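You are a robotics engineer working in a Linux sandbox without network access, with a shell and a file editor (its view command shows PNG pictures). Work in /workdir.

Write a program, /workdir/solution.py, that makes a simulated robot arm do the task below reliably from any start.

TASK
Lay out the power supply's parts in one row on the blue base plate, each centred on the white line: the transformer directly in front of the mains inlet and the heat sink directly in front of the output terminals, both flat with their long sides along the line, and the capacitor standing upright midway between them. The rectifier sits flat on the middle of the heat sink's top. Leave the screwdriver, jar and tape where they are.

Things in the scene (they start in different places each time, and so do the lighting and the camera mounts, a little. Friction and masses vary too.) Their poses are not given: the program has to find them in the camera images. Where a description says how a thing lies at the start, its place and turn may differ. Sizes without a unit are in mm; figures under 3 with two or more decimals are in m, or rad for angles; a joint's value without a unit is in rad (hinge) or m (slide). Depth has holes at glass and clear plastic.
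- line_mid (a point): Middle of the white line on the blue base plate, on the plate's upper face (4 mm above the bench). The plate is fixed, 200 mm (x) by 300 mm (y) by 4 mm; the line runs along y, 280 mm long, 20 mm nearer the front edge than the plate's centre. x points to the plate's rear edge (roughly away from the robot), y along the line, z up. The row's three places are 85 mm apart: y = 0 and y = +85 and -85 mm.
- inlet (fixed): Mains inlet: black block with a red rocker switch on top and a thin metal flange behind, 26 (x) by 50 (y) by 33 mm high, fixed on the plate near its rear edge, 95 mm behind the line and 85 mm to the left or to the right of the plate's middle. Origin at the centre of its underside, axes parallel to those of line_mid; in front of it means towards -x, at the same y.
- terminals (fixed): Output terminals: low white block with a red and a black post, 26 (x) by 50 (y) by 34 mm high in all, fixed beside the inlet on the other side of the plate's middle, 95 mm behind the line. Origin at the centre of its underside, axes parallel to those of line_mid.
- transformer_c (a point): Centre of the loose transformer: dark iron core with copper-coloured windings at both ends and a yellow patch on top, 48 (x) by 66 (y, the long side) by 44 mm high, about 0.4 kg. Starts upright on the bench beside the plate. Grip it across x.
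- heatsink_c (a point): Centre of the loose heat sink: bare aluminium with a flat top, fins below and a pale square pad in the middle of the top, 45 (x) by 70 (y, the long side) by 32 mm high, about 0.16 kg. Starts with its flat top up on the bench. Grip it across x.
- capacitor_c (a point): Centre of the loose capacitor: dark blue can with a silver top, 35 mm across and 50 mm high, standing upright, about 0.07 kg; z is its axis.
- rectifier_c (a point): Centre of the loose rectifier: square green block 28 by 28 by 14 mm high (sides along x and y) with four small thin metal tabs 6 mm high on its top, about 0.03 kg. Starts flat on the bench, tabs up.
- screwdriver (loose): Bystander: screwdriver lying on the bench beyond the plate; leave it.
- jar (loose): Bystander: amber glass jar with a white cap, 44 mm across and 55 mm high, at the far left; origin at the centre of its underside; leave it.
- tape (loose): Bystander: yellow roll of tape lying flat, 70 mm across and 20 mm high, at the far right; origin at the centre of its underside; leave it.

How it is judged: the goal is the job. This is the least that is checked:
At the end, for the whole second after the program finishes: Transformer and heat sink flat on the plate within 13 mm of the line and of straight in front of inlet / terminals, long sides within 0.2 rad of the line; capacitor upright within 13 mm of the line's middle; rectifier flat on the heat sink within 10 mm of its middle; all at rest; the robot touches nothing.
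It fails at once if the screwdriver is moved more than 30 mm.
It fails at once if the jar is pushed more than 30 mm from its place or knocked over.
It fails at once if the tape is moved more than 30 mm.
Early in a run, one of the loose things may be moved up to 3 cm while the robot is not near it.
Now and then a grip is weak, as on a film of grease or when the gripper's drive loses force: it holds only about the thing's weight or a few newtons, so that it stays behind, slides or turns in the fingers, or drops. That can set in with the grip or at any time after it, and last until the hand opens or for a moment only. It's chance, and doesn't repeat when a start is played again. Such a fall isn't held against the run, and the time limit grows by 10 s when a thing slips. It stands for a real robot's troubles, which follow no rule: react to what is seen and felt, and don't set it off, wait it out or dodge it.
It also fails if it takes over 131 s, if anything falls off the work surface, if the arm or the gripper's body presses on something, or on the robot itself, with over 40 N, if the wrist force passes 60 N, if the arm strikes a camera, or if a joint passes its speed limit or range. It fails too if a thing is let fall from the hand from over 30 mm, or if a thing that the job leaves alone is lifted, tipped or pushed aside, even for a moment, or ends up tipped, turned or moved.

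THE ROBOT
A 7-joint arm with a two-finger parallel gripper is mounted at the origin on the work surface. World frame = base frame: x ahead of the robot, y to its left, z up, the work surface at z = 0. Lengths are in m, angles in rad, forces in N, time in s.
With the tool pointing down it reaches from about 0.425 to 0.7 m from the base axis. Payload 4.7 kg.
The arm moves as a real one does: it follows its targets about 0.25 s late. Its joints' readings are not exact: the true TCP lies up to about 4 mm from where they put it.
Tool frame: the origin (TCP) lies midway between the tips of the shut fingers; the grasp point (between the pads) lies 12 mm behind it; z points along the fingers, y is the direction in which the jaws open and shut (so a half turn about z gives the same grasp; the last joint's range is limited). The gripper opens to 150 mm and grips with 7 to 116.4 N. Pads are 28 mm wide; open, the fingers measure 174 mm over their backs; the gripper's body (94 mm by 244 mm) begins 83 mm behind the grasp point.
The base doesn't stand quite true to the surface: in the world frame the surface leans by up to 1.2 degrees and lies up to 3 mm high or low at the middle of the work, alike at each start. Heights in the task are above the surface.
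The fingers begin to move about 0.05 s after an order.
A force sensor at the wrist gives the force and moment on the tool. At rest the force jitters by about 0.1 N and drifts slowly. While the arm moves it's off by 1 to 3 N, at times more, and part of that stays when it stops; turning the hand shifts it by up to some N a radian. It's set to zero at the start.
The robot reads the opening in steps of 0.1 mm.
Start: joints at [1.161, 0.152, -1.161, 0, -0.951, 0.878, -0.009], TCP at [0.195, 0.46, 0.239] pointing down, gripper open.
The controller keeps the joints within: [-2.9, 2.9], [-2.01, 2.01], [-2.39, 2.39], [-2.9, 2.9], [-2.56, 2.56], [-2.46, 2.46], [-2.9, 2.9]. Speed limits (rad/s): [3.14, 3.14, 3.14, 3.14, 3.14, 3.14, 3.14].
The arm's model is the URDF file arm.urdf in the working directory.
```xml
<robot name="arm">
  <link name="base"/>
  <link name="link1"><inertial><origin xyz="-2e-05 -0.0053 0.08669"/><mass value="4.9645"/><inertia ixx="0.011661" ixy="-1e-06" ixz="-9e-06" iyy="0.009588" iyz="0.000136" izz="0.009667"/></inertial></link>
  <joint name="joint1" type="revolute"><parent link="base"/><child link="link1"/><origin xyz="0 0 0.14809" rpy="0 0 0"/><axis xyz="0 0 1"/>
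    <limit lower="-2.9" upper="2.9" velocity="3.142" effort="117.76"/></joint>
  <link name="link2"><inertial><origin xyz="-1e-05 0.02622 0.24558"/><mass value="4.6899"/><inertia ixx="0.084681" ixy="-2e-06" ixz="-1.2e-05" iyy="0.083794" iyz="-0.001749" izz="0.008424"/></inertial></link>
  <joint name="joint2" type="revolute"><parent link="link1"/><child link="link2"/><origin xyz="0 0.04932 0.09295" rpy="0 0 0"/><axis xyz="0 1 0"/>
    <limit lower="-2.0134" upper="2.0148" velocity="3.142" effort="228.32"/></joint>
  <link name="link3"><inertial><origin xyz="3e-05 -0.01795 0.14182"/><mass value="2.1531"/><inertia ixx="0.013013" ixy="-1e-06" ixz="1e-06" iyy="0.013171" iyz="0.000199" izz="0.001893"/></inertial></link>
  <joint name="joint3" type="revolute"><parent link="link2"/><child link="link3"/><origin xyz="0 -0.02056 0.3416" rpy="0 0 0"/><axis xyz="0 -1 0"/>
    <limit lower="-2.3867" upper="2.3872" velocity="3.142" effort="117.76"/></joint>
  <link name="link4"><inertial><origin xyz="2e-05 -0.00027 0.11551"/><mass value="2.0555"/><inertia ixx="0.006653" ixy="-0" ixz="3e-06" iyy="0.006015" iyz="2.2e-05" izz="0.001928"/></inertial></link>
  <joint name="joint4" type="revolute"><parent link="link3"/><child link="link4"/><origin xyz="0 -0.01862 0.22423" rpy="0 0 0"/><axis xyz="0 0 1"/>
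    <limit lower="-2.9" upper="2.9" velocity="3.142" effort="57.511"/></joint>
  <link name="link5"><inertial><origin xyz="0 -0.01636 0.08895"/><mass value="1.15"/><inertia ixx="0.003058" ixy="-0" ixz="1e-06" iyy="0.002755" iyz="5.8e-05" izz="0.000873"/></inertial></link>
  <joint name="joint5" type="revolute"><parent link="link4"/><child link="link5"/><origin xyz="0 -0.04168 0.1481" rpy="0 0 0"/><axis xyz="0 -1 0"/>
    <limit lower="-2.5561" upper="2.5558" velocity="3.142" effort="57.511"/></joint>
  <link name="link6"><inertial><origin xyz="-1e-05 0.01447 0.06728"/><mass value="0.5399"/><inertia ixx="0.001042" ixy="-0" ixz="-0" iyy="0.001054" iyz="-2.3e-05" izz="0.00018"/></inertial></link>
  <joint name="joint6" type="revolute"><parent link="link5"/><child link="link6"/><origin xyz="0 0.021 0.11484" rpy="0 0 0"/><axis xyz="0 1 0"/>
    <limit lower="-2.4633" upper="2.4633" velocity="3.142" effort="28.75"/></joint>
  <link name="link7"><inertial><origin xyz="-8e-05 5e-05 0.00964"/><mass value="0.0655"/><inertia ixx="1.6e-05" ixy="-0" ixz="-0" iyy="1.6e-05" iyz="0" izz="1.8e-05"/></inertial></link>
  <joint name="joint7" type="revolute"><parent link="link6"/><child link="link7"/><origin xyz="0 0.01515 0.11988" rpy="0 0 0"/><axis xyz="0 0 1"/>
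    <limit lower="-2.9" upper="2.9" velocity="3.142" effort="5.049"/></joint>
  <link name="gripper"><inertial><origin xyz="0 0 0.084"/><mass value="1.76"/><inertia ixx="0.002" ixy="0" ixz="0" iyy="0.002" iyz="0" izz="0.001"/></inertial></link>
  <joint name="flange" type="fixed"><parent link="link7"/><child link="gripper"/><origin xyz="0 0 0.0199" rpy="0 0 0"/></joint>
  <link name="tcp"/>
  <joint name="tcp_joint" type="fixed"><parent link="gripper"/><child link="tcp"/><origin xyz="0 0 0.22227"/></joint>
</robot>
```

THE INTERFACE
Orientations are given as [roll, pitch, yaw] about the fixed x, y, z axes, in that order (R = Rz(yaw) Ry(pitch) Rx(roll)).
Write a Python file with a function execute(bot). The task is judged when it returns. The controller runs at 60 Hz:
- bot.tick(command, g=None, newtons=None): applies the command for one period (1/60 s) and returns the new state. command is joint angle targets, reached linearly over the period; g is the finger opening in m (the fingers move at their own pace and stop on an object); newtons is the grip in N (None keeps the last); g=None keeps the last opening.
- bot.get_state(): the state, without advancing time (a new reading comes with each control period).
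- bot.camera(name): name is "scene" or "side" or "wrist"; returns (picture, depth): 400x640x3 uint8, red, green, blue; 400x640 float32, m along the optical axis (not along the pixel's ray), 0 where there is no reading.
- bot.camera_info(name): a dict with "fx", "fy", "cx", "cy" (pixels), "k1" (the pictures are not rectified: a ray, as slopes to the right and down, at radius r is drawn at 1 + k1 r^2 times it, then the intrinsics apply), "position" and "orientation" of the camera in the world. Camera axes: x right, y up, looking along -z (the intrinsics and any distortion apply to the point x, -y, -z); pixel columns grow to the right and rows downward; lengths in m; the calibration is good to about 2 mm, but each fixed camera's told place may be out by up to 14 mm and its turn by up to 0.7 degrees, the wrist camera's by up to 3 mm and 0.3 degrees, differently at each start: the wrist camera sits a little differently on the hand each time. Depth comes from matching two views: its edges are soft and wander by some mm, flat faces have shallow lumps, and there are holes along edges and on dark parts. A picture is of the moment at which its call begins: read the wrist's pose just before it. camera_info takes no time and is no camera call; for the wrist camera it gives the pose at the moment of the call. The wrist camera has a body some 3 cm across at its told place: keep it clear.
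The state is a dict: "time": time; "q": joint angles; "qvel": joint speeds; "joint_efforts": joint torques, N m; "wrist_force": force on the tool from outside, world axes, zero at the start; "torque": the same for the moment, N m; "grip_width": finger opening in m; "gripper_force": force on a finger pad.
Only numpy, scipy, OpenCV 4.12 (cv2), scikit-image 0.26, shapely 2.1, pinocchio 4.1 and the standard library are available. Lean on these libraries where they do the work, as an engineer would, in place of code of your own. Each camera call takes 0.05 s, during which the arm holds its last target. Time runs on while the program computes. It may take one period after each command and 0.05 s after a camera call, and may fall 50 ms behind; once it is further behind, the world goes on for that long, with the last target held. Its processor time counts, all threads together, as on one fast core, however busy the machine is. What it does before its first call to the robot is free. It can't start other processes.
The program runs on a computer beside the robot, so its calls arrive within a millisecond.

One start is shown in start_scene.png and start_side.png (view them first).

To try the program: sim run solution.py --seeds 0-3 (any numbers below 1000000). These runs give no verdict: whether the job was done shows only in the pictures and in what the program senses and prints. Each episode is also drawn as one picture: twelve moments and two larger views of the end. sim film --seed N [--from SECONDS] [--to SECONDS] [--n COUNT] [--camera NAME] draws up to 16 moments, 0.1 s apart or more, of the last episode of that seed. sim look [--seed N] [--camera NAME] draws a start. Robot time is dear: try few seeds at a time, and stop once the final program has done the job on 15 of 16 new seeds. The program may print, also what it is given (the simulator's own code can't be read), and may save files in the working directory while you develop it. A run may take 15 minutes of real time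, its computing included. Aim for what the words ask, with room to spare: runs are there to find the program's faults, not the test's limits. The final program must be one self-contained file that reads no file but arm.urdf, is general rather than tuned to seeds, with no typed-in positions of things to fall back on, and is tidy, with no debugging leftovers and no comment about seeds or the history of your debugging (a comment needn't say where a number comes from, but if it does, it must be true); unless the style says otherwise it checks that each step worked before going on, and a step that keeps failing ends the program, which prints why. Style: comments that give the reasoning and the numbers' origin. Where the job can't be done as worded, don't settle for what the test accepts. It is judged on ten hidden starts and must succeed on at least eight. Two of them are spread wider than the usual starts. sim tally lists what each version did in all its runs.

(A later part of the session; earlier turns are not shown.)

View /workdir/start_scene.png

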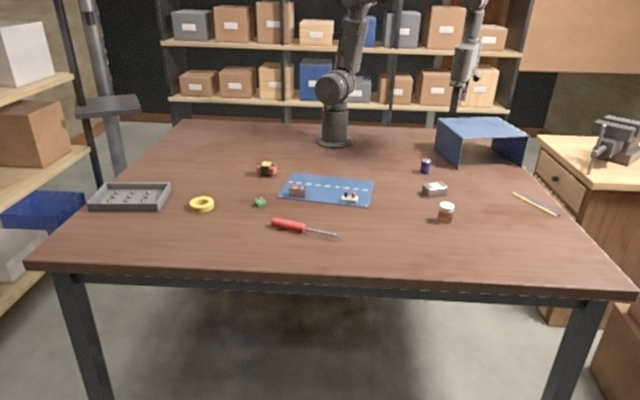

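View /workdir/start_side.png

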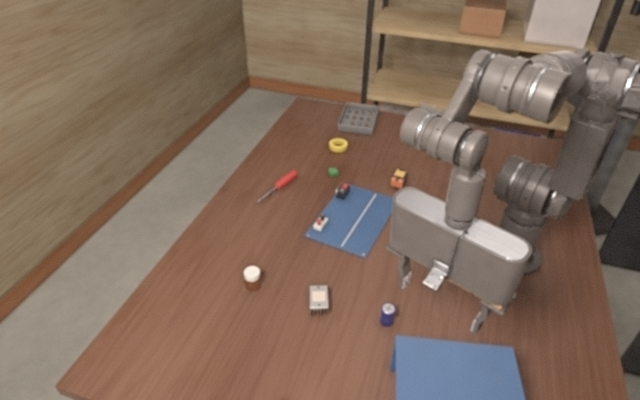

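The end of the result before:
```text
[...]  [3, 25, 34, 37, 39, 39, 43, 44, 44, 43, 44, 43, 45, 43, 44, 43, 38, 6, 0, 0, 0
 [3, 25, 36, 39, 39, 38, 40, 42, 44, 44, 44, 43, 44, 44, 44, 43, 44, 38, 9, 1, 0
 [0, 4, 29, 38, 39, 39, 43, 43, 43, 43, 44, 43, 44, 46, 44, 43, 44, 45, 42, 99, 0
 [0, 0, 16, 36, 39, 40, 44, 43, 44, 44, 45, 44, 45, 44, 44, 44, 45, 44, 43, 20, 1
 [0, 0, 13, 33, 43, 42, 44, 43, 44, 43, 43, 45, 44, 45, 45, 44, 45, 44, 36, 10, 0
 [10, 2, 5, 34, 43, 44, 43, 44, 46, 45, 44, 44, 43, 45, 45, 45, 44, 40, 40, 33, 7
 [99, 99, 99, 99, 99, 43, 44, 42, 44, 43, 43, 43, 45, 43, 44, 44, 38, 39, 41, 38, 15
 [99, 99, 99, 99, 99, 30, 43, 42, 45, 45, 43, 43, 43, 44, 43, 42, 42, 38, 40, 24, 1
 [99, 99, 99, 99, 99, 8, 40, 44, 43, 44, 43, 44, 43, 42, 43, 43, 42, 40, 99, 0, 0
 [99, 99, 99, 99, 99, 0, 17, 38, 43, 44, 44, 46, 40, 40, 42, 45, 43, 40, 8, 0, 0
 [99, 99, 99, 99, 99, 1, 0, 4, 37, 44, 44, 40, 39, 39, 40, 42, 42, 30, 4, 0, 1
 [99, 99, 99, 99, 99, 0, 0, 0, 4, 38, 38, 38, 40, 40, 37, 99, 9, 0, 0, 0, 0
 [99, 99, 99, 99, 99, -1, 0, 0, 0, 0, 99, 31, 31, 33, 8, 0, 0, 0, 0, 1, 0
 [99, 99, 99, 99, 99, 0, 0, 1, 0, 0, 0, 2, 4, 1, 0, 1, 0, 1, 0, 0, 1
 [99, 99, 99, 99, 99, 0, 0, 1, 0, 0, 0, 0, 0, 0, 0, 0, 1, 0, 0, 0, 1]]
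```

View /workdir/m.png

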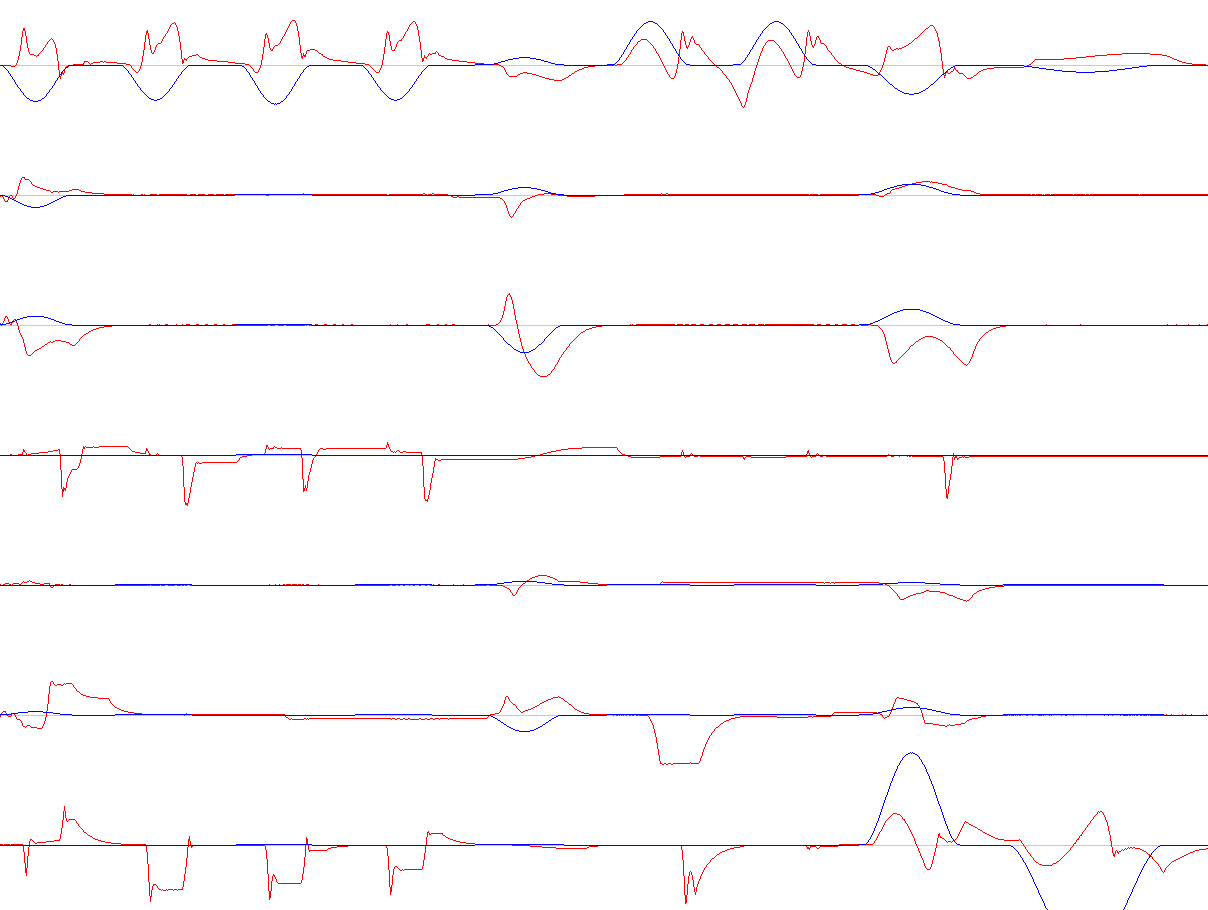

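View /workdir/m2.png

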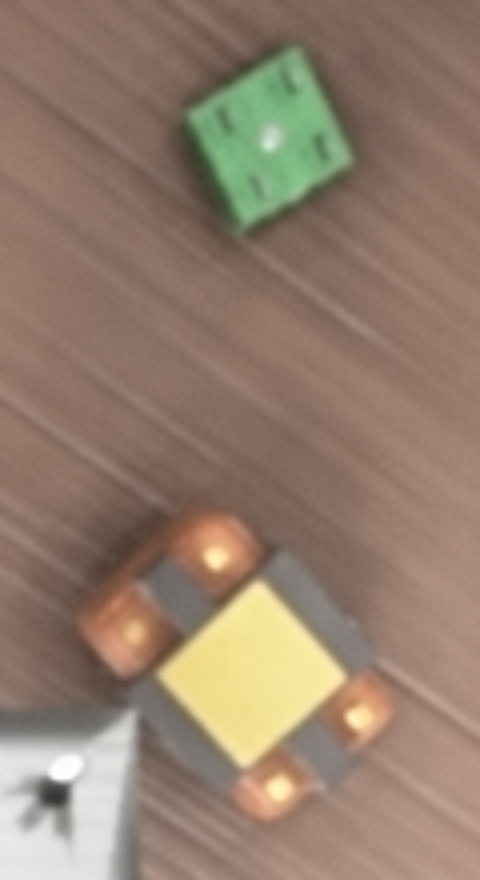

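```bash
cd /workdir; cat > solution.py <<'E'
"""Lay out the power supply's parts in a row on the base plate.

Everything is measured with the wrist camera: in the fixed cameras a part is
only some 15 pixels across. After a survey of the bench, each part is measured
from straight above, gripped, carried low, set down by feel and then checked in
a picture of the whole plate. A part that is not where it belongs is done again.

Units are m, rad, N and s. A hand pose is (x, y, z, yaw) with the fingers square
to the bench; yaw is the direction from the TCP to the wrist camera, and the
jaws close at right angles to it.
"""
from dataclasses import dataclass

import cv2
import numpy as np
import pinocchio as pin
from scipy import ndimage
from scipy.spatial.transform import Rotation

cv2.setNumThreads(1)  # processor time is counted over all threads


class Failure(Exception):
    """A step cannot be done; the message says why."""


# ------------------------------------------------------------------ the job

@dataclass(frozen=True)
class Part:
    name: str
    width: float       # across the jaws; sizes and weight are the task's
    length: float
    height: float
    weight: float
    top_band: float    # how far below its highest face the top's outline is cut
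    tip_height: float  # of the fingertips above the part's underside when gripped
    grip: float


# The pads' middle (12 mm above the tips) is put a little above the part's centre,
# so that it hangs upright even in a weak grip. The rectifier is too low for that
# rule to matter: its tips just stay off the bench. The transformer's windings
# measure 5 mm lower than its core, hence its deeper band. Each grip holds at
# least five times the weight at a friction of 0.5.
TRANSFORMER = Part("transformer", 0.048, 0.066, 0.044, 3.9, 0.012, 0.014, 25.0)
HEAT_SINK = Part("heat sink", 0.045, 0.070, 0.032, 1.6, 0.007, 0.009, 20.0)
CAPACITOR = Part("capacitor", 0.035, 0.035, 0.050, 0.7, 0.008, 0.017, 15.0)
RECTIFIER = Part("rectifier", 0.028, 0.028, 0.014, 0.3, 0.007, 0.004, 15.0)
PARTS = (TRANSFORMER, HEAT_SINK, CAPACITOR, RECTIFIER)  # in the order of work

# From the task.
PLATE_SIZE = np.array([0.200, 0.300])
PLATE_THICKNESS = 0.004
LINE_TO_CENTRE = 0.020
LINE_TO_FIXTURES = 0.095
PITCH = 0.085

# A part is moved again beyond these errors: about half of what the task allows
# (13 mm, or 10 mm for the rectifier, and 0.2 rad).
GOOD_OFFSET = 0.005
GOOD_TURN = 0.08
MAX_TRIES = 4  # per part
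TIME_LIMIT = 131.0
TRY_TIME = 16.0  # one pick, place and check, as timed in runs

# ---------------------------------------------------------------- the robot

DT = 1 / 60
POSTURE = np.array([0, 0.152, -1.161, 0, -0.951, 0.878, 0])  # the start's elbow and wrist
POSTURE_GAIN = np.array([0, 0.5, 0.5, 1, 0.5, 0.5, 0])  # joints 1 and 7 are left free
JOINT_SPEED = 2.2   # 70 % of the limit
YAW_SPEED = 1.7
MAX_TURN = 2.6      # of joint 7, whose range is 2.9
MAX_REACH = 0.73    # the elbow is nearly straight beyond this
TRAVEL_SPEED = 0.45
CARRY_SPEED = 0.18  # too slow to topple the capacitor if it lands on the way
SHUT = 0.004        # a smaller opening means that nothing is held

# The wrist camera is 82 mm beside the TCP, and a bracket hides the TCP from it.
# The middle of the picture's free half falls about 10 mm further out.
LOOK_AHEAD = 0.093
CLOSE_HEIGHT = 0.115  # TCP heights for a picture of one part,
PLATE_HEIGHT = 0.260  # of the whole plate
SURVEY_HEIGHT = 0.370  # and of the bench
# (Radius, bearing) of the survey's stops. The first three nearly always do; the
# others see what the hand hid in those, out to the limits of the arm's reach.
SURVEY = ((0.46, 0.6), (0.50, 0.0), (0.46, -0.6), (0.36, -0.8), (0.58, -0.5),
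          (0.36, 0.0), (0.58, 0.4), (0.36, 0.8))


def heading(yaw):
    return np.array([np.cos(yaw), np.sin(yaw)])


def axes(yaw):
    """Columns: the x and y axes of a frame turned by yaw."""
    return np.column_stack([heading(yaw), heading(yaw + np.pi / 2)])


def wrap(angle, period):
    return (angle + period / 2) % period - period / 2


def bearing(xy):
    return np.arctan2(xy[1], xy[0])


def plane_z(plane, xy):
    return plane[0] * xy[..., 0] + plane[1] * xy[..., 1] + plane[2]


def fit_plane(points):
    """The plane z = ax + by + c that most points lie on."""
    design = np.column_stack([points[:, :2], np.ones(len(points))])
    error = points[:, 2] - np.median(points[:, 2])
    for band in (0.015, 0.006, 0.003, 0.003):  # down to twice the depth's noise
        near = np.abs(error) < band
        plane = np.linalg.lstsq(design[near], points[near, 2], rcond=None)[0]
        error = points[:, 2] - design @ plane
    return plane


class Arm:
    """Straight-line moves of the hand, and the gripper."""

    def __init__(self, bot):
        self.model = pin.buildModelFromUrdf("arm.urdf")
        self.data = self.model.createData()
        self.frame = self.model.getFrameId("tcp")
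        self.bot = bot
        self.state = bot.get_state()
        self.command = np.array(self.state["q"])
        self.lean = np.eye(3)
        self.target = self.pose()

    def square_to(self, plane):
        self.lean = Rotation.from_rotvec([plane[1], -plane[0], 0]).as_matrix()

    def forward(self, q):
        pin.framesForwardKinematics(self.model, self.data, q)
        return self.data.oMf[self.frame]

    def pose(self):
        """The hand's pose by the joints' readings."""
        q = np.array(self.state["q"])
        tcp = self.forward(q)
        rough = q[0] - q[6]  # says which full turn the yaw is in
        yaw = rough + wrap(bearing(-tcp.rotation[:2, 0]) - rough, 2 * np.pi)
        return np.append(tcp.translation, yaw)

    def inverse(self, pose, q):
        """Joints near q for a pose; the spare freedom keeps the start's posture."""
        rotation = self.lean @ pin.rpy.rpyToMatrix(0, np.pi, pose[3])
        for count in range(40):
            tcp = self.forward(q)
            error = np.append(pose[:3] - tcp.translation, pin.log3(rotation @ tcp.rotation.T))
            if count and np.abs(error).max() < 1e-4:
                room = np.minimum(q - self.model.lowerPositionLimit, self.model.upperPositionLimit - q)
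                if room.min() > 0.03:
                    return q
                break
            jacobian = pin.computeFrameJacobian(self.model, self.data, q, self.frame,
                                                pin.LOCAL_WORLD_ALIGNED)
            pull = 0.1 * POSTURE_GAIN * (POSTURE - q)
            damped = jacobian @ jacobian.T + 1e-6 * np.eye(6)
            q = q + pull + jacobian.T @ np.linalg.solve(damped, error - jacobian @ pull)
        raise Failure(f"the pose {np.round(pose, 3)} is out of reach")

    def tick(self, opening=None, newtons=None):
        self.state = self.bot.tick(self.command, opening, newtons)

    def move(self, waypoints, speed=TRAVEL_SPEED, until=None, ramp=0.45):
        """Follow straight lines through the poses. True if until() cut that short.

        The path is timed at constant speed and then averaged over the ramp time,
        which softens the start, the corners and the end alike.
        """
        path = np.vstack([self.target, waypoints])
        steps = np.diff(path, axis=0)
        spans = np.maximum(np.linalg.norm(steps[:, :3], axis=1) / speed,
                           np.abs(steps[:, 3]) / YAW_SPEED)
        knots = np.append(0, np.cumsum(spans + 1e-6))
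        window = np.hanning(round(ramp / DT))
        times = np.arange(-ramp + DT, knots[-1] + ramp, DT)
        poses = np.column_stack([
            np.convolve(np.interp(times, knots, column), window / window.sum(), "valid")
            for column in path.T])
        for pose in poses:
            step = self.inverse(pose, self.command) - self.command
            ticks = int(np.abs(step).max() / (JOINT_SPEED * DT)) + 1
            for _ in range(ticks):
                self.command = self.command + step / ticks
                self.tick()
            self.target = pose
            if until and until():
                return True
        return False

    def settle(self, within=0.001, until=None):
        """Wait, for 1.2 s at most, for the lagging arm. True if until() cut that short."""
        calm = 0
        for _ in range(72):
            self.tick()
            if until and until():
                return True
            error = self.pose() - self.target
            there = np.linalg.norm(error[:3]) < within and abs(error[3]) < 10 * within
            calm = calm + 1 if there else 0
            if calm == 4:
                break
        return False

    def at_height(self, z):
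        return np.array([*self.target[:2], z, self.target[3]])

    def push(self):
        """The upward force on the hand."""
        return self.state["wrist_force"][2]

    def lower(self, z, speed, limit, unloaded):
        """Go down to z, but stop on feeling limit newtons more than unloaded. True if so."""
        def touching():
            return self.push() - unloaded > limit

        if self.move([self.at_height(z)], speed, touching, 0.25) or self.settle(until=touching):
            # The target is ahead of the arm: take it back, or the force would keep rising.
            self.move([self.at_height(self.pose()[2])], ramp=0.05)
            return True
        return False

    def jaws(self, opening, newtons=None):
        """Order an opening and wait until the fingers reach it or stand still."""
        widths = []
        for _ in range(150):
            self.tick(opening, newtons)
            widths.append(self.state["grip_width"])
            stopped = len(widths) > 12 and np.ptp(widths[-7:]) < 0.00025
            if stopped or abs(widths[-1] - opening) < 0.001:
                break


# --------------------------------------------------------------- perception

@dataclass
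class Sighting:
    xy: np.ndarray
    yaw: float     # of the long side
    base: float    # z of the underside
    misfit: float  # largest difference from the part's true measures


@dataclass
class Plate:
    xy: np.ndarray  # middle of the line
    yaw: float      # towards the rear edge

    def local(self, xy):
        return (xy - self.xy) @ axes(self.yaw)

    def world(self, x, y):
        return self.xy + axes(self.yaw) @ (x, y)

    def covers(self, xy):
        inside = np.abs(self.local(xy) - (LINE_TO_CENTRE, 0)) < PLATE_SIZE / 2
        return inside[..., 0] & inside[..., 1]


def morph(mask, operation, size):
    kernel = cv2.getStructuringElement(cv2.MORPH_ELLIPSE, (size, size))
    return cv2.morphologyEx(mask.astype(np.uint8), operation, kernel) > 0


def patches(mask, least):
    """Pixel indices of each connected patch with at least so many pixels."""
    labels, _ = ndimage.label(mask)
    for label, box in enumerate(ndimage.find_objects(labels), 1):
        rows, columns = np.nonzero(labels[box] == label)
        if len(rows) >= least:
            yield rows + box[0].start, columns + box[1].start


def rectangle(xy):
    """Centre, (width, length) and long side's direction of the tightest rectangle."""
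    centre, size, degrees = cv2.minAreaRect((1000 * xy).astype(np.float32))
    yaw = np.radians(degrees) + (np.pi / 2 if size[0] < size[1] else 0)
    return np.array(centre) / 1000, np.sort(size) / 1000, yaw


class View:
    """One picture from the wrist camera, as points in the world."""

    def __init__(self, info, picture, depth, hand, plate):
        rows, columns = np.indices(depth.shape, dtype=np.float32)
        right = (columns - info["cx"]) / info["fx"]
        down = (rows - info["cy"]) / info["fy"]
        stretch = 1.0
        for _ in range(2):  # undo the lens distortion, which is 3 % at most
            stretch = 1 + info["k1"] * (right ** 2 + down ** 2) / stretch ** 2
        turn = Rotation.from_euler("xyz", info["orientation"]).as_matrix()
        self.eye = np.array(info["position"])
        self.rays = np.dstack([right / stretch, -down / stretch, -np.ones_like(down)]) @ turn.T
        self.colour = picture.astype(np.float32)
        depth = cv2.medianBlur(depth, 5)  # also fills the small holes
        self.points = self.eye + self.rays * depth[..., None]

        # Pictures are taken from above everything near, so what is as high as the
        # fingertips, and within the hand's span, is the hand.
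        own = ((depth > 0) & (self.points[..., 2] > hand[2] - 0.015)
               & (np.linalg.norm(self.points[..., :2] - hand[:2], axis=2) < 0.14))
        self.hidden = morph(own, cv2.MORPH_DILATE, 13)
        self.valid = (depth > 0) & ~self.hidden
        self.hidden[[0, -1], :] = self.hidden[:, [0, -1]] = True
        self.hidden = morph(self.hidden, cv2.MORPH_DILATE, 5)

        # The bench is fitted in each picture, so that the camera's small errors
        # of place and turn drop out of the heights.
        self.step = PLATE_THICKNESS * plate.covers(self.points[..., :2]) if plate else 0.0
        levelled = self.points.copy()
        levelled[..., 2] -= self.step
        sample = levelled[::5, ::5][self.valid[::5, ::5]]
        self.ground = sample[np.abs(sample[:, 2]) < 0.03]
        if len(self.ground) < 200:
            raise Failure("the wrist camera does not see the bench")
        self.bench = fit_plane(self.ground)
        self.height = levelled[..., 2] - plane_z(self.bench, levelled)  # above bench or plate

    def project(self, pixels, height):
        """xy where the pixels' rays pass that height above the bench: free of depth noise."""
        rays = self.rays[pixels]
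        drop = plane_z(self.bench, self.eye) + height - self.eye[2]
        reach = drop / (rays[:, 2] - rays[:, :2] @ self.bench[:2])
        return self.eye[:2] + rays[:, :2] * reach[:, None]

    def find(self, part):
        """The best whole sighting of the part standing as it should, or None.

        Glare can turn the metal tops plain white, so parts are told by the height
        and size of the top. Only the rectifier goes by its colour: it is too low
        for a sharp outline in depth, and it may lie on another part.
        """
        if part is RECTIFIER:
            red, green, blue = cv2.split(self.colour)
            top = green > 1.12 * np.maximum(red, blue) + 4
        else:
            top = (self.height > part.height - part.top_band) & (self.height < part.height + 0.025)
        top = morph(morph(top & self.valid, cv2.MORPH_CLOSE, 3), cv2.MORPH_OPEN, 5)
        sightings = []
        for pixels in patches(top, 80):
            if self.hidden[pixels].any():
                continue
            level = np.median((self.height + self.step)[pixels])
            xy, size, yaw = rectangle(self.project(pixels, level))
            misfit = np.abs(size - (part.width, part.length)).max()
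            if part is not RECTIFIER:
                misfit += abs(np.median(self.height[pixels]) - part.height)
            sightings.append(Sighting(xy, yaw, plane_z(self.bench, xy) + level - part.height, misfit))
        # The nearest look-alike is the jar: 9 mm wider and 5 mm higher than the capacitor.
        return min((s for s in sightings if s.misfit < 0.009), key=lambda s: s.misfit, default=None)

    def blue_sheet(self):
        """Pixels of the largest flat blue area, or None."""
        red, _, blue = cv2.split(self.colour)
        flat = self.valid & (np.abs(self.height) < 0.010)
        sheet = morph(flat & (blue > 1.05 * red + 3), cv2.MORPH_OPEN, 3)
        return max(patches(sheet, 2000), key=lambda pixels: len(pixels[0]), default=None)

    def find_plate(self):
        """The plate by its outline, and how far that is from the true size."""
        pixels = self.blue_sheet()
        if pixels is None:
            return None, np.inf
        centre, size, long_side = rectangle(self.project(pixels, np.median(self.height[pixels])))
        yaw = wrap(long_side + np.pi / 2, np.pi)  # the rear edge is the far one
        return Plate(centre - LINE_TO_CENTRE * heading(yaw), yaw), np.abs(size - PLATE_SIZE).max()

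    def inlet_side(self, plate):
        """The sign of the inlet's y on the plate, or None if it is not clear.

        The inlet is high all over; the terminals are low but for their two posts.
        """
        local = plate.local(self.points[..., :2])
        heights = []
        for side in (1, -1):
            on = (np.abs(local - (LINE_TO_FIXTURES, side * PITCH)) < (0.010, 0.022)).all(axis=2)
            if (on & self.valid).sum() < 50:
                return None
            heights.append(np.percentile(self.height[on & self.valid], 30))
        difference = heights[0] - heights[1]
        return np.sign(difference) if abs(difference) > 0.005 else None


class Obstacles:
    """Height above the bench of whatever was last seen on each 5 mm square."""

    CELL = 0.005
    CORNER = np.array([-0.1, -0.9])  # the map spans all that the hand can get to

    def __init__(self):
        self.grid = np.zeros((200, 360))
        self.centres = self.CORNER + self.CELL * (np.moveaxis(np.indices(self.grid.shape), 0, 2) + 0.5)
        self.index()

    def index(self):
        self.xy, self.heights = self.centres[self.grid > 0], self.grid[self.grid > 0]

    def update(self, view):
        # Soft depth edges hang like a veil behind each thing: leave them out.
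        height = view.height.astype(np.float32)
        smooth = cv2.morphologyEx(height, cv2.MORPH_GRADIENT, np.ones((3, 3))) < 0.012
        use = view.valid & smooth & (height > -0.02)
        cells = np.floor((view.points[use][:, :2] - self.CORNER) / self.CELL).astype(int)
        heights = np.where(height > 0.008, height + view.step, 0)[use]  # below that: noise
        inside = ((cells >= 0) & (cells < self.grid.shape)).all(axis=1)
        seen = np.full(self.grid.shape, -1.0)
        np.maximum.at(seen, tuple(cells[inside].T), heights[inside])
        # What is taller than any loose thing is furniture, and stays in the map
        # even when the bench is seen beneath it.
        self.grid = np.where((seen < 0) | (self.grid > 0.09), np.maximum(self.grid, seen), seen)
        self.index()

    def remove(self, part, seen):
        local = np.abs((self.centres - seen.xy) @ axes(seen.yaw))
        self.grid[(local < np.array([part.length, part.width]) / 2 + 0.008).all(axis=2)] = 0
        self.index()

    def floor(self, xy, yaw, opening, load=None, margin=0.012):
        """The least TCP height above the bench at which hand and load touch nothing."""
        # Half sizes along and across the heading, and the underside's height over the
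        # TCP. Pads and body are as in the task, the others measured in the wrist picture.
        boxes = [(0.014, opening / 2 + 0.012, 0.0),    # pads
                 (0.016, opening / 2 + 0.020, 0.022),  # fingers
                 (0.047, 0.122, 0.080),                # finger carriages and body
                 (0.100, 0.020, 0.105)]                # camera bracket
        if load:
            # A slipping part can slide down until its top is at the fingertips.
            boxes.append((load.length / 2, load.width / 2, -load.height))
        along, across = np.abs((self.xy - xy) @ axes(yaw)).T
        return max(self.heights[(along < a + margin) & (across < b + margin)].max(initial=0) - under
                   for a, b, under in boxes)


# ------------------------------------------------------------------ the work

class Job:
    def __init__(self, bot):
        self.obstacles = Obstacles()
        self.bot = bot
        self.arm = Arm(bot)
        self.bench = np.zeros(3)
        self.plate = None
        self.plate_z = None     # plane of the plate's upper face
        self.inlet_side = None
        self.seen = {}          # part -> where it was last seen or let go
        self.aim_error = np.zeros(2)
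        self.aim_samples = 0

    # ---- looking

    def travel(self, pose):
        """Take the empty hand to a pose, over whatever is in the way."""
        start = self.arm.target
        opening = max(self.arm.state["grip_width"], 0.08)
        line = np.linspace(start, pose, 16)
        clear = np.array([plane_z(self.bench, p) + self.obstacles.floor(p[:2], p[3], opening)
                          for p in line]) + 0.02
        if (line[:, 2] >= clear).all():
            self.arm.move([pose])
        else:
            raised = np.array([start, pose])
            raised[:, 2] = np.maximum(raised[:, 2], clear.max() + 0.01)
            self.arm.move(raised)

    def look_from(self, xy, height, yaw):
        reach = MAX_REACH - 0.3 * height  # the arm's reach shrinks with height
        xy = xy * min(1, reach / np.linalg.norm(xy))
        self.travel(np.array([*xy, height, yaw]))
        self.arm.settle(0.003)
        info = self.bot.camera_info("wrist")
        view = View(info, *self.bot.camera("wrist"), self.arm.pose(), self.plate)
        self.obstacles.update(view)
        return view

    def look_at(self, xy, height, yaw):
        return self.look_from(xy - LOOK_AHEAD * heading(yaw), height, yaw)

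    def survey_views(self):
        for radius, angle in SURVEY:
            yield self.look_from(radius * heading(angle), SURVEY_HEIGHT, angle)

    def survey(self):
        """Find the bench's plane and, roughly, the parts. Returns the plate, roughly."""
        ground, plate, plate_misfit = [], None, np.inf
        for view in self.survey_views():
            ground.append(view.ground)
            candidate, misfit = view.find_plate()
            if misfit < plate_misfit:
                plate, plate_misfit = candidate, misfit
            for part in PARTS:
                seen = view.find(part)
                if seen and (part not in self.seen or seen.misfit < self.seen[part].misfit):
                    self.seen[part] = seen
            missing = [part.name for part in PARTS if part not in self.seen]
            missing += [] if plate else ["base plate"]
            if len(ground) >= 3 and not missing:
                self.bench = fit_plane(np.vstack(ground))
                self.arm.square_to(self.bench)
                return plate
        raise Failure("not found on the bench: " + ", ".join(missing))

    def measure_plate(self, plate):
        """Fix the line and the inlet's side from above; step aside if glare spoils the view."""
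        for aside, rise in ((0, 0), (0, 0.06), (0.12, 0.06), (-0.12, 0.06)):
            view = self.look_at(plate.world(LINE_TO_CENTRE, aside), PLATE_HEIGHT + rise, plate.yaw)
            found, misfit = view.find_plate()
            plate = found or plate
            self.inlet_side = view.inlet_side(plate)
            if misfit < 0.008 and self.inlet_side:
                self.plate = plate
                self.plate_z = fit_plane(view.points[view.blue_sheet()][::10])
                return
        raise Failure("the plate's outline and the inlet's side could not be made out")

    def locate(self, part):
        """Measure the part from straight above, searching wider if it is not where it was."""
        for _ in range(4):
            last = self.seen[part]
            seen = self.look_at(last.xy, CLOSE_HEIGHT, self.plan_grasp(part, last)[0]).find(part)
            self.seen[part] = seen or self.search(part)
            if seen and np.linalg.norm(seen.xy - last.xy) < 0.04:
                return seen
        raise Failure(f"the {part.name} could not be measured from close by")

    def search(self, part):
        xy = self.seen[part].xy
        seen = self.look_at(xy, PLATE_HEIGHT, bearing(xy)).find(part)
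        seen = seen or next(filter(None, (view.find(part) for view in self.survey_views())), None)
        if not seen:
            raise Failure(f"the {part.name} is nowhere to be seen standing upright")
        return seen

    # ---- handling

    @property
    def place_yaw(self):
        """Jaws across the line, where no neighbour is in their way.

        Of the two such yaws it is always the same one, so that the camera's
        mounting error shifts all the parts alike and can be learnt.
        """
        return self.plate.yaw + np.pi / 2

    def plan_grasp(self, part, seen):
        """Yaw and opening with room for the fingers and the least turning; and if there is room."""
        self.obstacles.remove(part, seen)
        symmetry = {CAPACITOR: np.pi / 12, RECTIFIER: np.pi / 2}.get(part, np.pi)
        options = []
        for yaw in seen.yaw + np.arange(-3 * np.pi, 3 * np.pi, symmetry):
            look = seen.xy - LOOK_AHEAD * heading(yaw)
            if max(abs(yaw - bearing(seen.xy)), abs(yaw - bearing(look))) > MAX_TURN:
                continue
            turning = abs(yaw - self.arm.target[3]) + 0.7 * abs(yaw - self.place_yaw)
            overreach = max(0, np.linalg.norm(look) - 0.68)
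            # A 14 mm gap on each side is twice the camera's and the arm's errors
            # together; less is accepted, at a price, beside a close neighbour.
            for gap, margin, price in ((0.014, 0.012, 0), (0.009, 0.006, 4), (0.006, 0.002, 8)):
                opening = part.width + 2 * gap
                floor = self.obstacles.floor(seen.xy, yaw, opening, margin=margin)
                blocked = floor > max(seen.base - plane_z(self.bench, seen.xy), 0) + part.tip_height + 0.003
                options.append((blocked, price + turning + 40 * overreach, yaw, opening))
        blocked, _, yaw, opening = min(options)
        return yaw, opening, not blocked

    def holds(self, part):
        """The jaws are at the part's width and press as they should."""
        state = self.arm.state
        return abs(state["grip_width"] - part.width) < 0.004 and state["gripper_force"] > 0.5 * part.grip

    def pick(self, part, seen):
        """Close the hand on the part. True if the grip is good."""
        yaw, opening, free = self.plan_grasp(part, seen)
        if not free:
            raise Failure(f"there is no room for the fingers beside the {part.name}")
        self.arm.tick(opening, part.grip)
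        self.travel(np.array([*seen.xy, seen.base + part.height + 0.025, yaw]))
        self.arm.jaws(opening)
        self.arm.settle(0.003)
        # The last millimetres go slowly, as the bench may be a little higher than measured.
        z, unloaded = seen.base + part.tip_height, self.arm.push()
        if self.arm.lower(z, 0.08, 8.0, unloaded):
            self.arm.move([self.arm.at_height(self.arm.target[2] + 0.002)], ramp=0.15)
            self.arm.settle()
            if self.arm.target[2] > z + 0.008:
                return False
        self.arm.jaws(0.0, part.grip)
        return self.holds(part)

    def plan_carry(self, part, end):
        """Waypoints to above the end pose: low, and round things rather than over them.

        A part that slips out then falls about a centimetre onto a level surface.
        """
        start = self.arm.target
        shares = np.linspace(0, 1, 25)
        place = self.plate.local(end[:2])[1]
        side = np.sign(self.plate.local(start[:2])[1])
        detours = [[]] + [[self.plate.world(-front, y) for y in ys] for front in (0.075, 0.11)
                          for ys in ([place], [side * 0.13, place])]
        routes = []
        for detour in detours:
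            corners = np.array([start[:2], *detour, end[:2]])
            run = np.append(0, np.cumsum(np.linalg.norm(np.diff(corners, axis=0), axis=1)))
            way = shares * run[-1]
            xy = np.column_stack([np.interp(way, run, column) for column in corners.T])
            yaw = start[3] + (end[3] - start[3]) * np.minimum(1, shares / 0.8)
            floor = np.array([self.obstacles.floor(p, a, part.width, part) for p, a in zip(xy, yaw)])
            floor = np.maximum(floor, part.height + PLATE_THICKNESS) + 0.008
            # Be up 20 mm before each obstacle, and climb and sink at 45 degrees.
            height = (floor - np.maximum(0, np.abs(way - way[:, None]) - 0.02)).max(axis=1)
            # Each 10 mm of mean fall weighs as much as the way's whole length.
            cost = run[-1] * (1 + (height.mean() - part.height) / 0.01)
            if not detour or np.linalg.norm(xy, axis=1).min() > 0.33:  # keep off the arm's own base
                routes.append((cost, np.column_stack([xy, plane_z(self.bench, xy) + height, yaw])))
        return min(routes, key=lambda route: route[0])[1]

    def carry(self, part, end):
        """Lift the part and take it above the end pose. False if the grip failed on the way."""
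        def must_stop():
            if self.holds(part):
                return False
            # A failing grip is given up at the first spot where the part can stand.
            target = self.arm.target
            free = self.obstacles.floor(target[:2], target[3], part.width + 0.02, part) <= part.height
            return free or self.arm.state["grip_width"] < SHUT

        route = self.plan_carry(part, end)
        stopped = (self.arm.move(route[:1], 0.10, must_stop, 0.3)
                   or self.arm.move(route, CARRY_SPEED, must_stop))
        if not stopped:
            self.arm.settle(0.0015)
        return not stopped and self.arm.state["grip_width"] > SHUT

    def set_down(self, part, z):
        """Lower the part until it is felt to stand, which should be with the TCP at z."""
        # A part that has slid down lands early. In a light grip it slides back up,
        # which bounds the force while the lagging arm comes to a stop.
        self.arm.tick(newtons=max(8.0, 3 * part.weight))
        unloaded = self.arm.push()
        limit = part.weight + 3.0  # the sensor is off by up to 3 N in motion
        if not (self.arm.lower(z + 0.004, 0.05, limit + 2.0, unloaded)
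                or self.arm.lower(z - 0.008, 0.008, limit, unloaded)):
            print(f"{part.name}: no touch was felt on setting it down")
        self.arm.settle()

    def let_go(self, part):
        """Open the hand and draw it straight up, clear of the part."""
        self.arm.jaws(max(self.arm.state["grip_width"], part.width) + 0.02, part.grip)
        self.arm.move([self.arm.at_height(self.arm.target[2] + part.height + 0.015)], 0.2, ramp=0.3)

    def transfer(self, part):
        """One try at taking the part to its place. True if it went without mishap."""
        seen = self.locate(part)
        if not self.pick(part, seen):
            print(f"{part.name}: no good grip")
            self.let_go(part)
            return False
        # The jaws centre the part across; along them and in height it stays as it was.
        hand = self.arm.pose()
        ahead = (seen.xy - hand[:2]) @ heading(hand[3])
        tip_height = hand[2] - seen.base
        xy, base = self.goal(part)
        end = np.array([*(xy - self.aim_error - ahead * heading(self.place_yaw)),
                        base + tip_height, self.place_yaw])
        arrived = self.carry(part, end)
        if self.arm.state["grip_width"] < SHUT:
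            print(f"{part.name}: slipped out of the hand")
            hand = self.arm.pose()
            self.arm.move([self.arm.at_height(self.arm.target[2] + 0.04)])
        else:
            if not arrived:
                print(f"{part.name}: the grip is failing, setting it down")
                self.arm.settle(0.003)
                base = plane_z(self.bench, self.arm.target) + PLATE_THICKNESS
            self.set_down(part, base + tip_height)
            hand = self.arm.pose()
            self.let_go(part)
        self.seen[part] = Sighting(hand[:2], hand[3], base, np.inf)
        return arrived

    # ---- checking

    def goal(self, part):
        """Where the middle of the part's underside belongs, as xy and z."""
        if part is RECTIFIER:
            sink = self.seen[HEAT_SINK]
            return sink.xy, sink.base + HEAT_SINK.height
        side = {TRANSFORMER: self.inlet_side, CAPACITOR: 0, HEAT_SINK: -self.inlet_side}[part]
        xy = self.plate.world(0, side * PITCH)
        return xy, plane_z(self.plate_z, xy)

    def inspect(self):
        """Look at the plate. Returns offset and turn of each part that stands at its right level."""
        view = self.look_at(self.plate.world(LINE_TO_CENTRE, 0), PLATE_HEIGHT, self.plate.yaw)
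        errors = {}
        for part in PARTS:
            seen = view.find(part)
            if seen:
                self.seen[part] = seen
                xy, base = self.goal(part)
                turn = wrap(seen.yaw - self.place_yaw, np.pi) if part.length > part.width else 0.0
                if abs(seen.base - base) < 0.005:
                    errors[part] = seen.xy - xy, turn
        return errors

    def learn_aim(self, offset):
        """Keep the mean miss of the placings so far, to aim the next one off by it."""
        if np.linalg.norm(offset) < 0.012:  # more than calibration explains is a mishap
            self.aim_samples += 1
            self.aim_error += offset / self.aim_samples

    def run(self):
        self.measure_plate(self.survey())
        tries = dict.fromkeys(PARTS, 0)
        to_do = list(PARTS)
        while to_do:
            part = to_do[0]
            if tries[part] == MAX_TRIES:
                raise Failure(f"the {part.name} is not in place after {MAX_TRIES} tries")
            if self.arm.state["time"] > TIME_LIMIT - TRY_TIME:
                raise Failure(f"no time is left for the {part.name}")
            tries[part] += 1
            if not self.transfer(part):
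                continue
            errors = self.inspect()
            if part in errors:
                self.learn_aim(errors[part][0])
            done = [p for p, (offset, turn) in errors.items()
                    if np.linalg.norm(offset) < GOOD_OFFSET and abs(turn) < GOOD_TURN]
            to_do = [p for p in PARTS if p not in done]
        for part, (offset, turn) in errors.items():
            print(f"{part.name}: in place, {1000 * np.linalg.norm(offset):.1f} mm"
                  f" and {abs(turn):.2f} rad off")


def execute(bot):
    try:
        Job(bot).run()
    except Failure as failure:
        print(f"Stopped: {failure}")
E
cat > dev/tail.py <<'E'

# ---- dev recorder
import pickle, time as _t
_exec=execute
def execute(bot):
    np.set_printoptions(precision=4,suppress=True,linewidth=200)
    rec=dict(log=[],shots=[],ev=[]);name='dev/r_%d.pk'%int(abs(bot.camera_info('scene')['position'][1])*1e7)
    print(name)
    class B:
        def tick(s,c,g=None,n=None):
            st=bot.tick(c,g,n);rec['log'].append((np.array(c),st));return st
        def __getattr__(s,k):return getattr(bot,k)
    oi=View.__init__
    def vi(s,*a):
        rec['shots'].append((bot.get_state()['time'],a[:4],a[4] and (a[4].xy,a[4].yaw)));oi(s,*a)
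    View.__init__=vi
    def trace(cls,k):
        f=getattr(cls,k)
        def g(s,*a,**kw):
            n=len(rec['log']);t=bot.get_state()['time'];r=f(s,*a,**kw);st=bot.get_state();arm=getattr(s,'arm',s)
            fz=max([l[1]['wrist_force'][2] for l in rec['log'][n:]],default=0)
            rr={p.name:((s.plate.local(s.plate.xy+o)*1000).round(1),round(float(u),3)) for p,(o,u) in r.items() if np.hypot(*o)<.05} if k=='inspect' else r
            print('%.1f-%.1f'%(t,st['time']),k,[getattr(x,'name',None) or round(float(x),4) for x in a if isinstance(x,(Part,float))],rr,*(() if k in('inspect','locate','survey') else (arm.pose(),'w%.4f g%.1f fz%.1f'%(st['grip_width'],st['gripper_force'],fz))))
            rec['ev'].append((k,t,st['time']));return r
        setattr(cls,k,g)
    for k in('survey','measure_plate','locate','search','pick','carry','set_down','inspect','stand_up'):
        if hasattr(Job,k):trace(Job,k)
    try:_exec(B())
    finally:pickle.dump(rec,open(name,'wb'))
E
cat > dev/t1.py <<'E'
import sys,pickle,time;sys.path.insert(0,'.')
from solution import *
np.set_printoptions(precision=4,suppress=True)
log,shots=pickle.load(open('dev/d1_439377.pk','rb'))
class B:
    def get_state(s):return log[0][1]
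    def tick(s,c,g,n):qs.append(c);return dict(log[0][1],q=c)
qs=[];a=Arm(B())
for r,an in SURVEY:a.move([np.array([*(r*heading(an)),SURVEY_HEIGHT,an])]);print(a.command,a.pose())
print(len(qs),np.abs(np.diff(qs,axis=0)).max(0)*60)
for n,s,i,rgb,dep in shots:
    if n!='wrist':continue
    a.state=s;t=time.time();v=View(i,rgb,dep,a.pose(),None);o=Obstacles();o.update(v);t1=time.time()
    p,m=v.find_plate();print('--',p,m,p and v.inlet_side(p),t1-t)
    for P in PARTS:
        f=v.find(P)
        if f:print(P.name,f)
E
python dev/t1.py
```

```text
[ 0.59    0.123  -0.8799 -0.     -1.0019  1.1369 -0.01  ] [0.3797 0.2597 0.37   0.6   ]
[-0.0092  0.2331 -0.7702  0.     -0.937   1.2013 -0.0092] [ 0.5   0.    0.37 -0.  ]
[-0.61    0.1218 -0.8824 -0.     -0.9973  1.1402 -0.01  ] [ 0.3797 -0.2597  0.37   -0.6   ]
[-0.8128 -0.1369 -1.1076 -0.     -1.1261  1.0448 -0.0128] [ 0.2508 -0.2582  0.37   -0.8   ]
[-0.5079  0.4807 -0.4978  0.     -0.7651  1.398  -0.0079] [ 0.509  -0.2781  0.37   -0.5   ]
[-0.0128 -0.138  -1.1096 -0.     -1.1219  1.0481 -0.0128] [0.36 0.   0.37 0.  ]
[ 0.3921  0.4804 -0.4985  0.     -0.7641  1.3986 -0.0079] [0.5342 0.2259 0.37   0.4   ]
[ 0.7872 -0.1384 -1.1103 -0.     -1.1206  1.0492 -0.0128] [0.2508 0.2582 0.37   0.8   ]
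509 [0.9909 1.1631 1.2668 0.0031 0.6975 0.8238 0.2238]
-- Plate(xy=array([0.5984, 0.0176]), yaw=np.float64(-0.2479790464802374)) 0.0007188110351562527 -1.0 0.0846562385559082
transformer Sighting(xy=array([0.472 , 0.2133]), yaw=np.float64(1.4284201396517888), base=np.float64(-0.007031980466905688), misfit=np.float64(0.0048710466405331165))
capacitor Sighting(xy=array([0.4721, 0.2128]), yaw=np.float64(2.6992394659987595), base=np.float64(-0.011909484608253446), misfit=np.float64(0.008623198252992452))
rectifier Sighting(xy=array([0.5619, 0.2911]), yaw=np.float64(2.7349354119857456), base=np.float64(-0.007592721264339715), misfit=np.float64(0.003158889770507812))
-- Plate(xy=array([0.5984, 0.0143]), yaw=np.float64(-0.24433770632177243)) 0.0005826416015624614 -1.0 0.0532987117767334
capacitor Sighting(xy=array([ 0.5738, -0.2152]), yaw=np.float64(1.0479257925966798), base=np.float64(-0.0009568273338799241), misfit=np.float64(0.001522333172830584))
rectifier Sighting(xy=array([0.562 , 0.2871]), yaw=np.float64(1.0343575194749441), base=np.float64(-0.008014113966986355), misfit=np.float64(0.00304817771911621))
-- Plate(xy=array([0.5971, 0.0118]), yaw=np.float64(-0.24765920083331938)) 0.001474182128906265 -1.0 0.0413362979888916
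capacitor Sighting(xy=array([ 0.5733, -0.2222]), yaw=np.float64(2.108509556564993), base=np.float64(-0.0013370464665083542), misfit=np.float64(0.0035510821887810157))
rectifier Sighting(xy=array([0.5602, 0.2821]), yaw=np.float64(1.1331259085066039), base=np.float64(-0.008141678633234034), misfit=np.float64(0.007356369018554684))
-- Plate(xy=array([0.6029, 0.0074]), yaw=np.float64(-0.24308122691947265)) 0.018891708374023458 -1.0 0.035477399826049805
capacitor Sighting(xy=array([ 0.5679, -0.2249]), yaw=np.float64(0.8522707375805832), base=np.float64(-0.0013348746797603034), misfit=np.float64(0.005881490385732345))
-- Plate(xy=array([ 0.596 , -0.0663]), yaw=np.float64(1.3255004151129137)) 0.10038848876953124 None 0.04539322853088379
capacitor Sighting(xy=array([ 0.5684, -0.2245]), yaw=np.float64(0.8716076173605123), base=np.float64(-0.0016024448533510163), misfit=np.float64(0.0020821160968711935))
-- Plate(xy=array([0.5869, 0.0158]), yaw=np.float64(-0.24259386843998865)) 0.021090133666992195 None 0.04213309288024902
transformer Sighting(xy=array([0.4632, 0.2216]), yaw=np.float64(1.407347344894319), base=np.float64(-0.007561898464677946), misfit=np.float64(0.007649737002701482))
capacitor Sighting(xy=array([ 0.5728, -0.2178]), yaw=np.float64(1.419700550768706), base=np.float64(-0.002297902584871392), misfit=np.float64(0.003051504421712703))
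rectifier Sighting(xy=array([0.5608, 0.282 ]), yaw=np.float64(1.142130056152162), base=np.float64(-0.007457664095953458), misfit=np.float64(0.008344676971435549))
-- Plate(xy=array([0.5508, 0.0954]), yaw=np.float64(-0.7504511648880197)) 0.055366271972656256 None 0.04172682762145996
rectifier Sighting(xy=array([0.5614, 0.2903]), yaw=np.float64(2.6969835022393536), base=np.float64(-0.008129535522161342), misfit=np.float64(0.002074449539184571))
-- Plate(xy=array([0.5993, 0.0114]), yaw=np.float64(-0.24973713227385375)) 0.0005406951904297075 -1.0 0.0481114387512207
-- Plate(xy=array([ 0.6326, -0.0059]), yaw=np.float64(-0.24310626063371998)) 0.08141915130615235 None 0.03982734680175781
```

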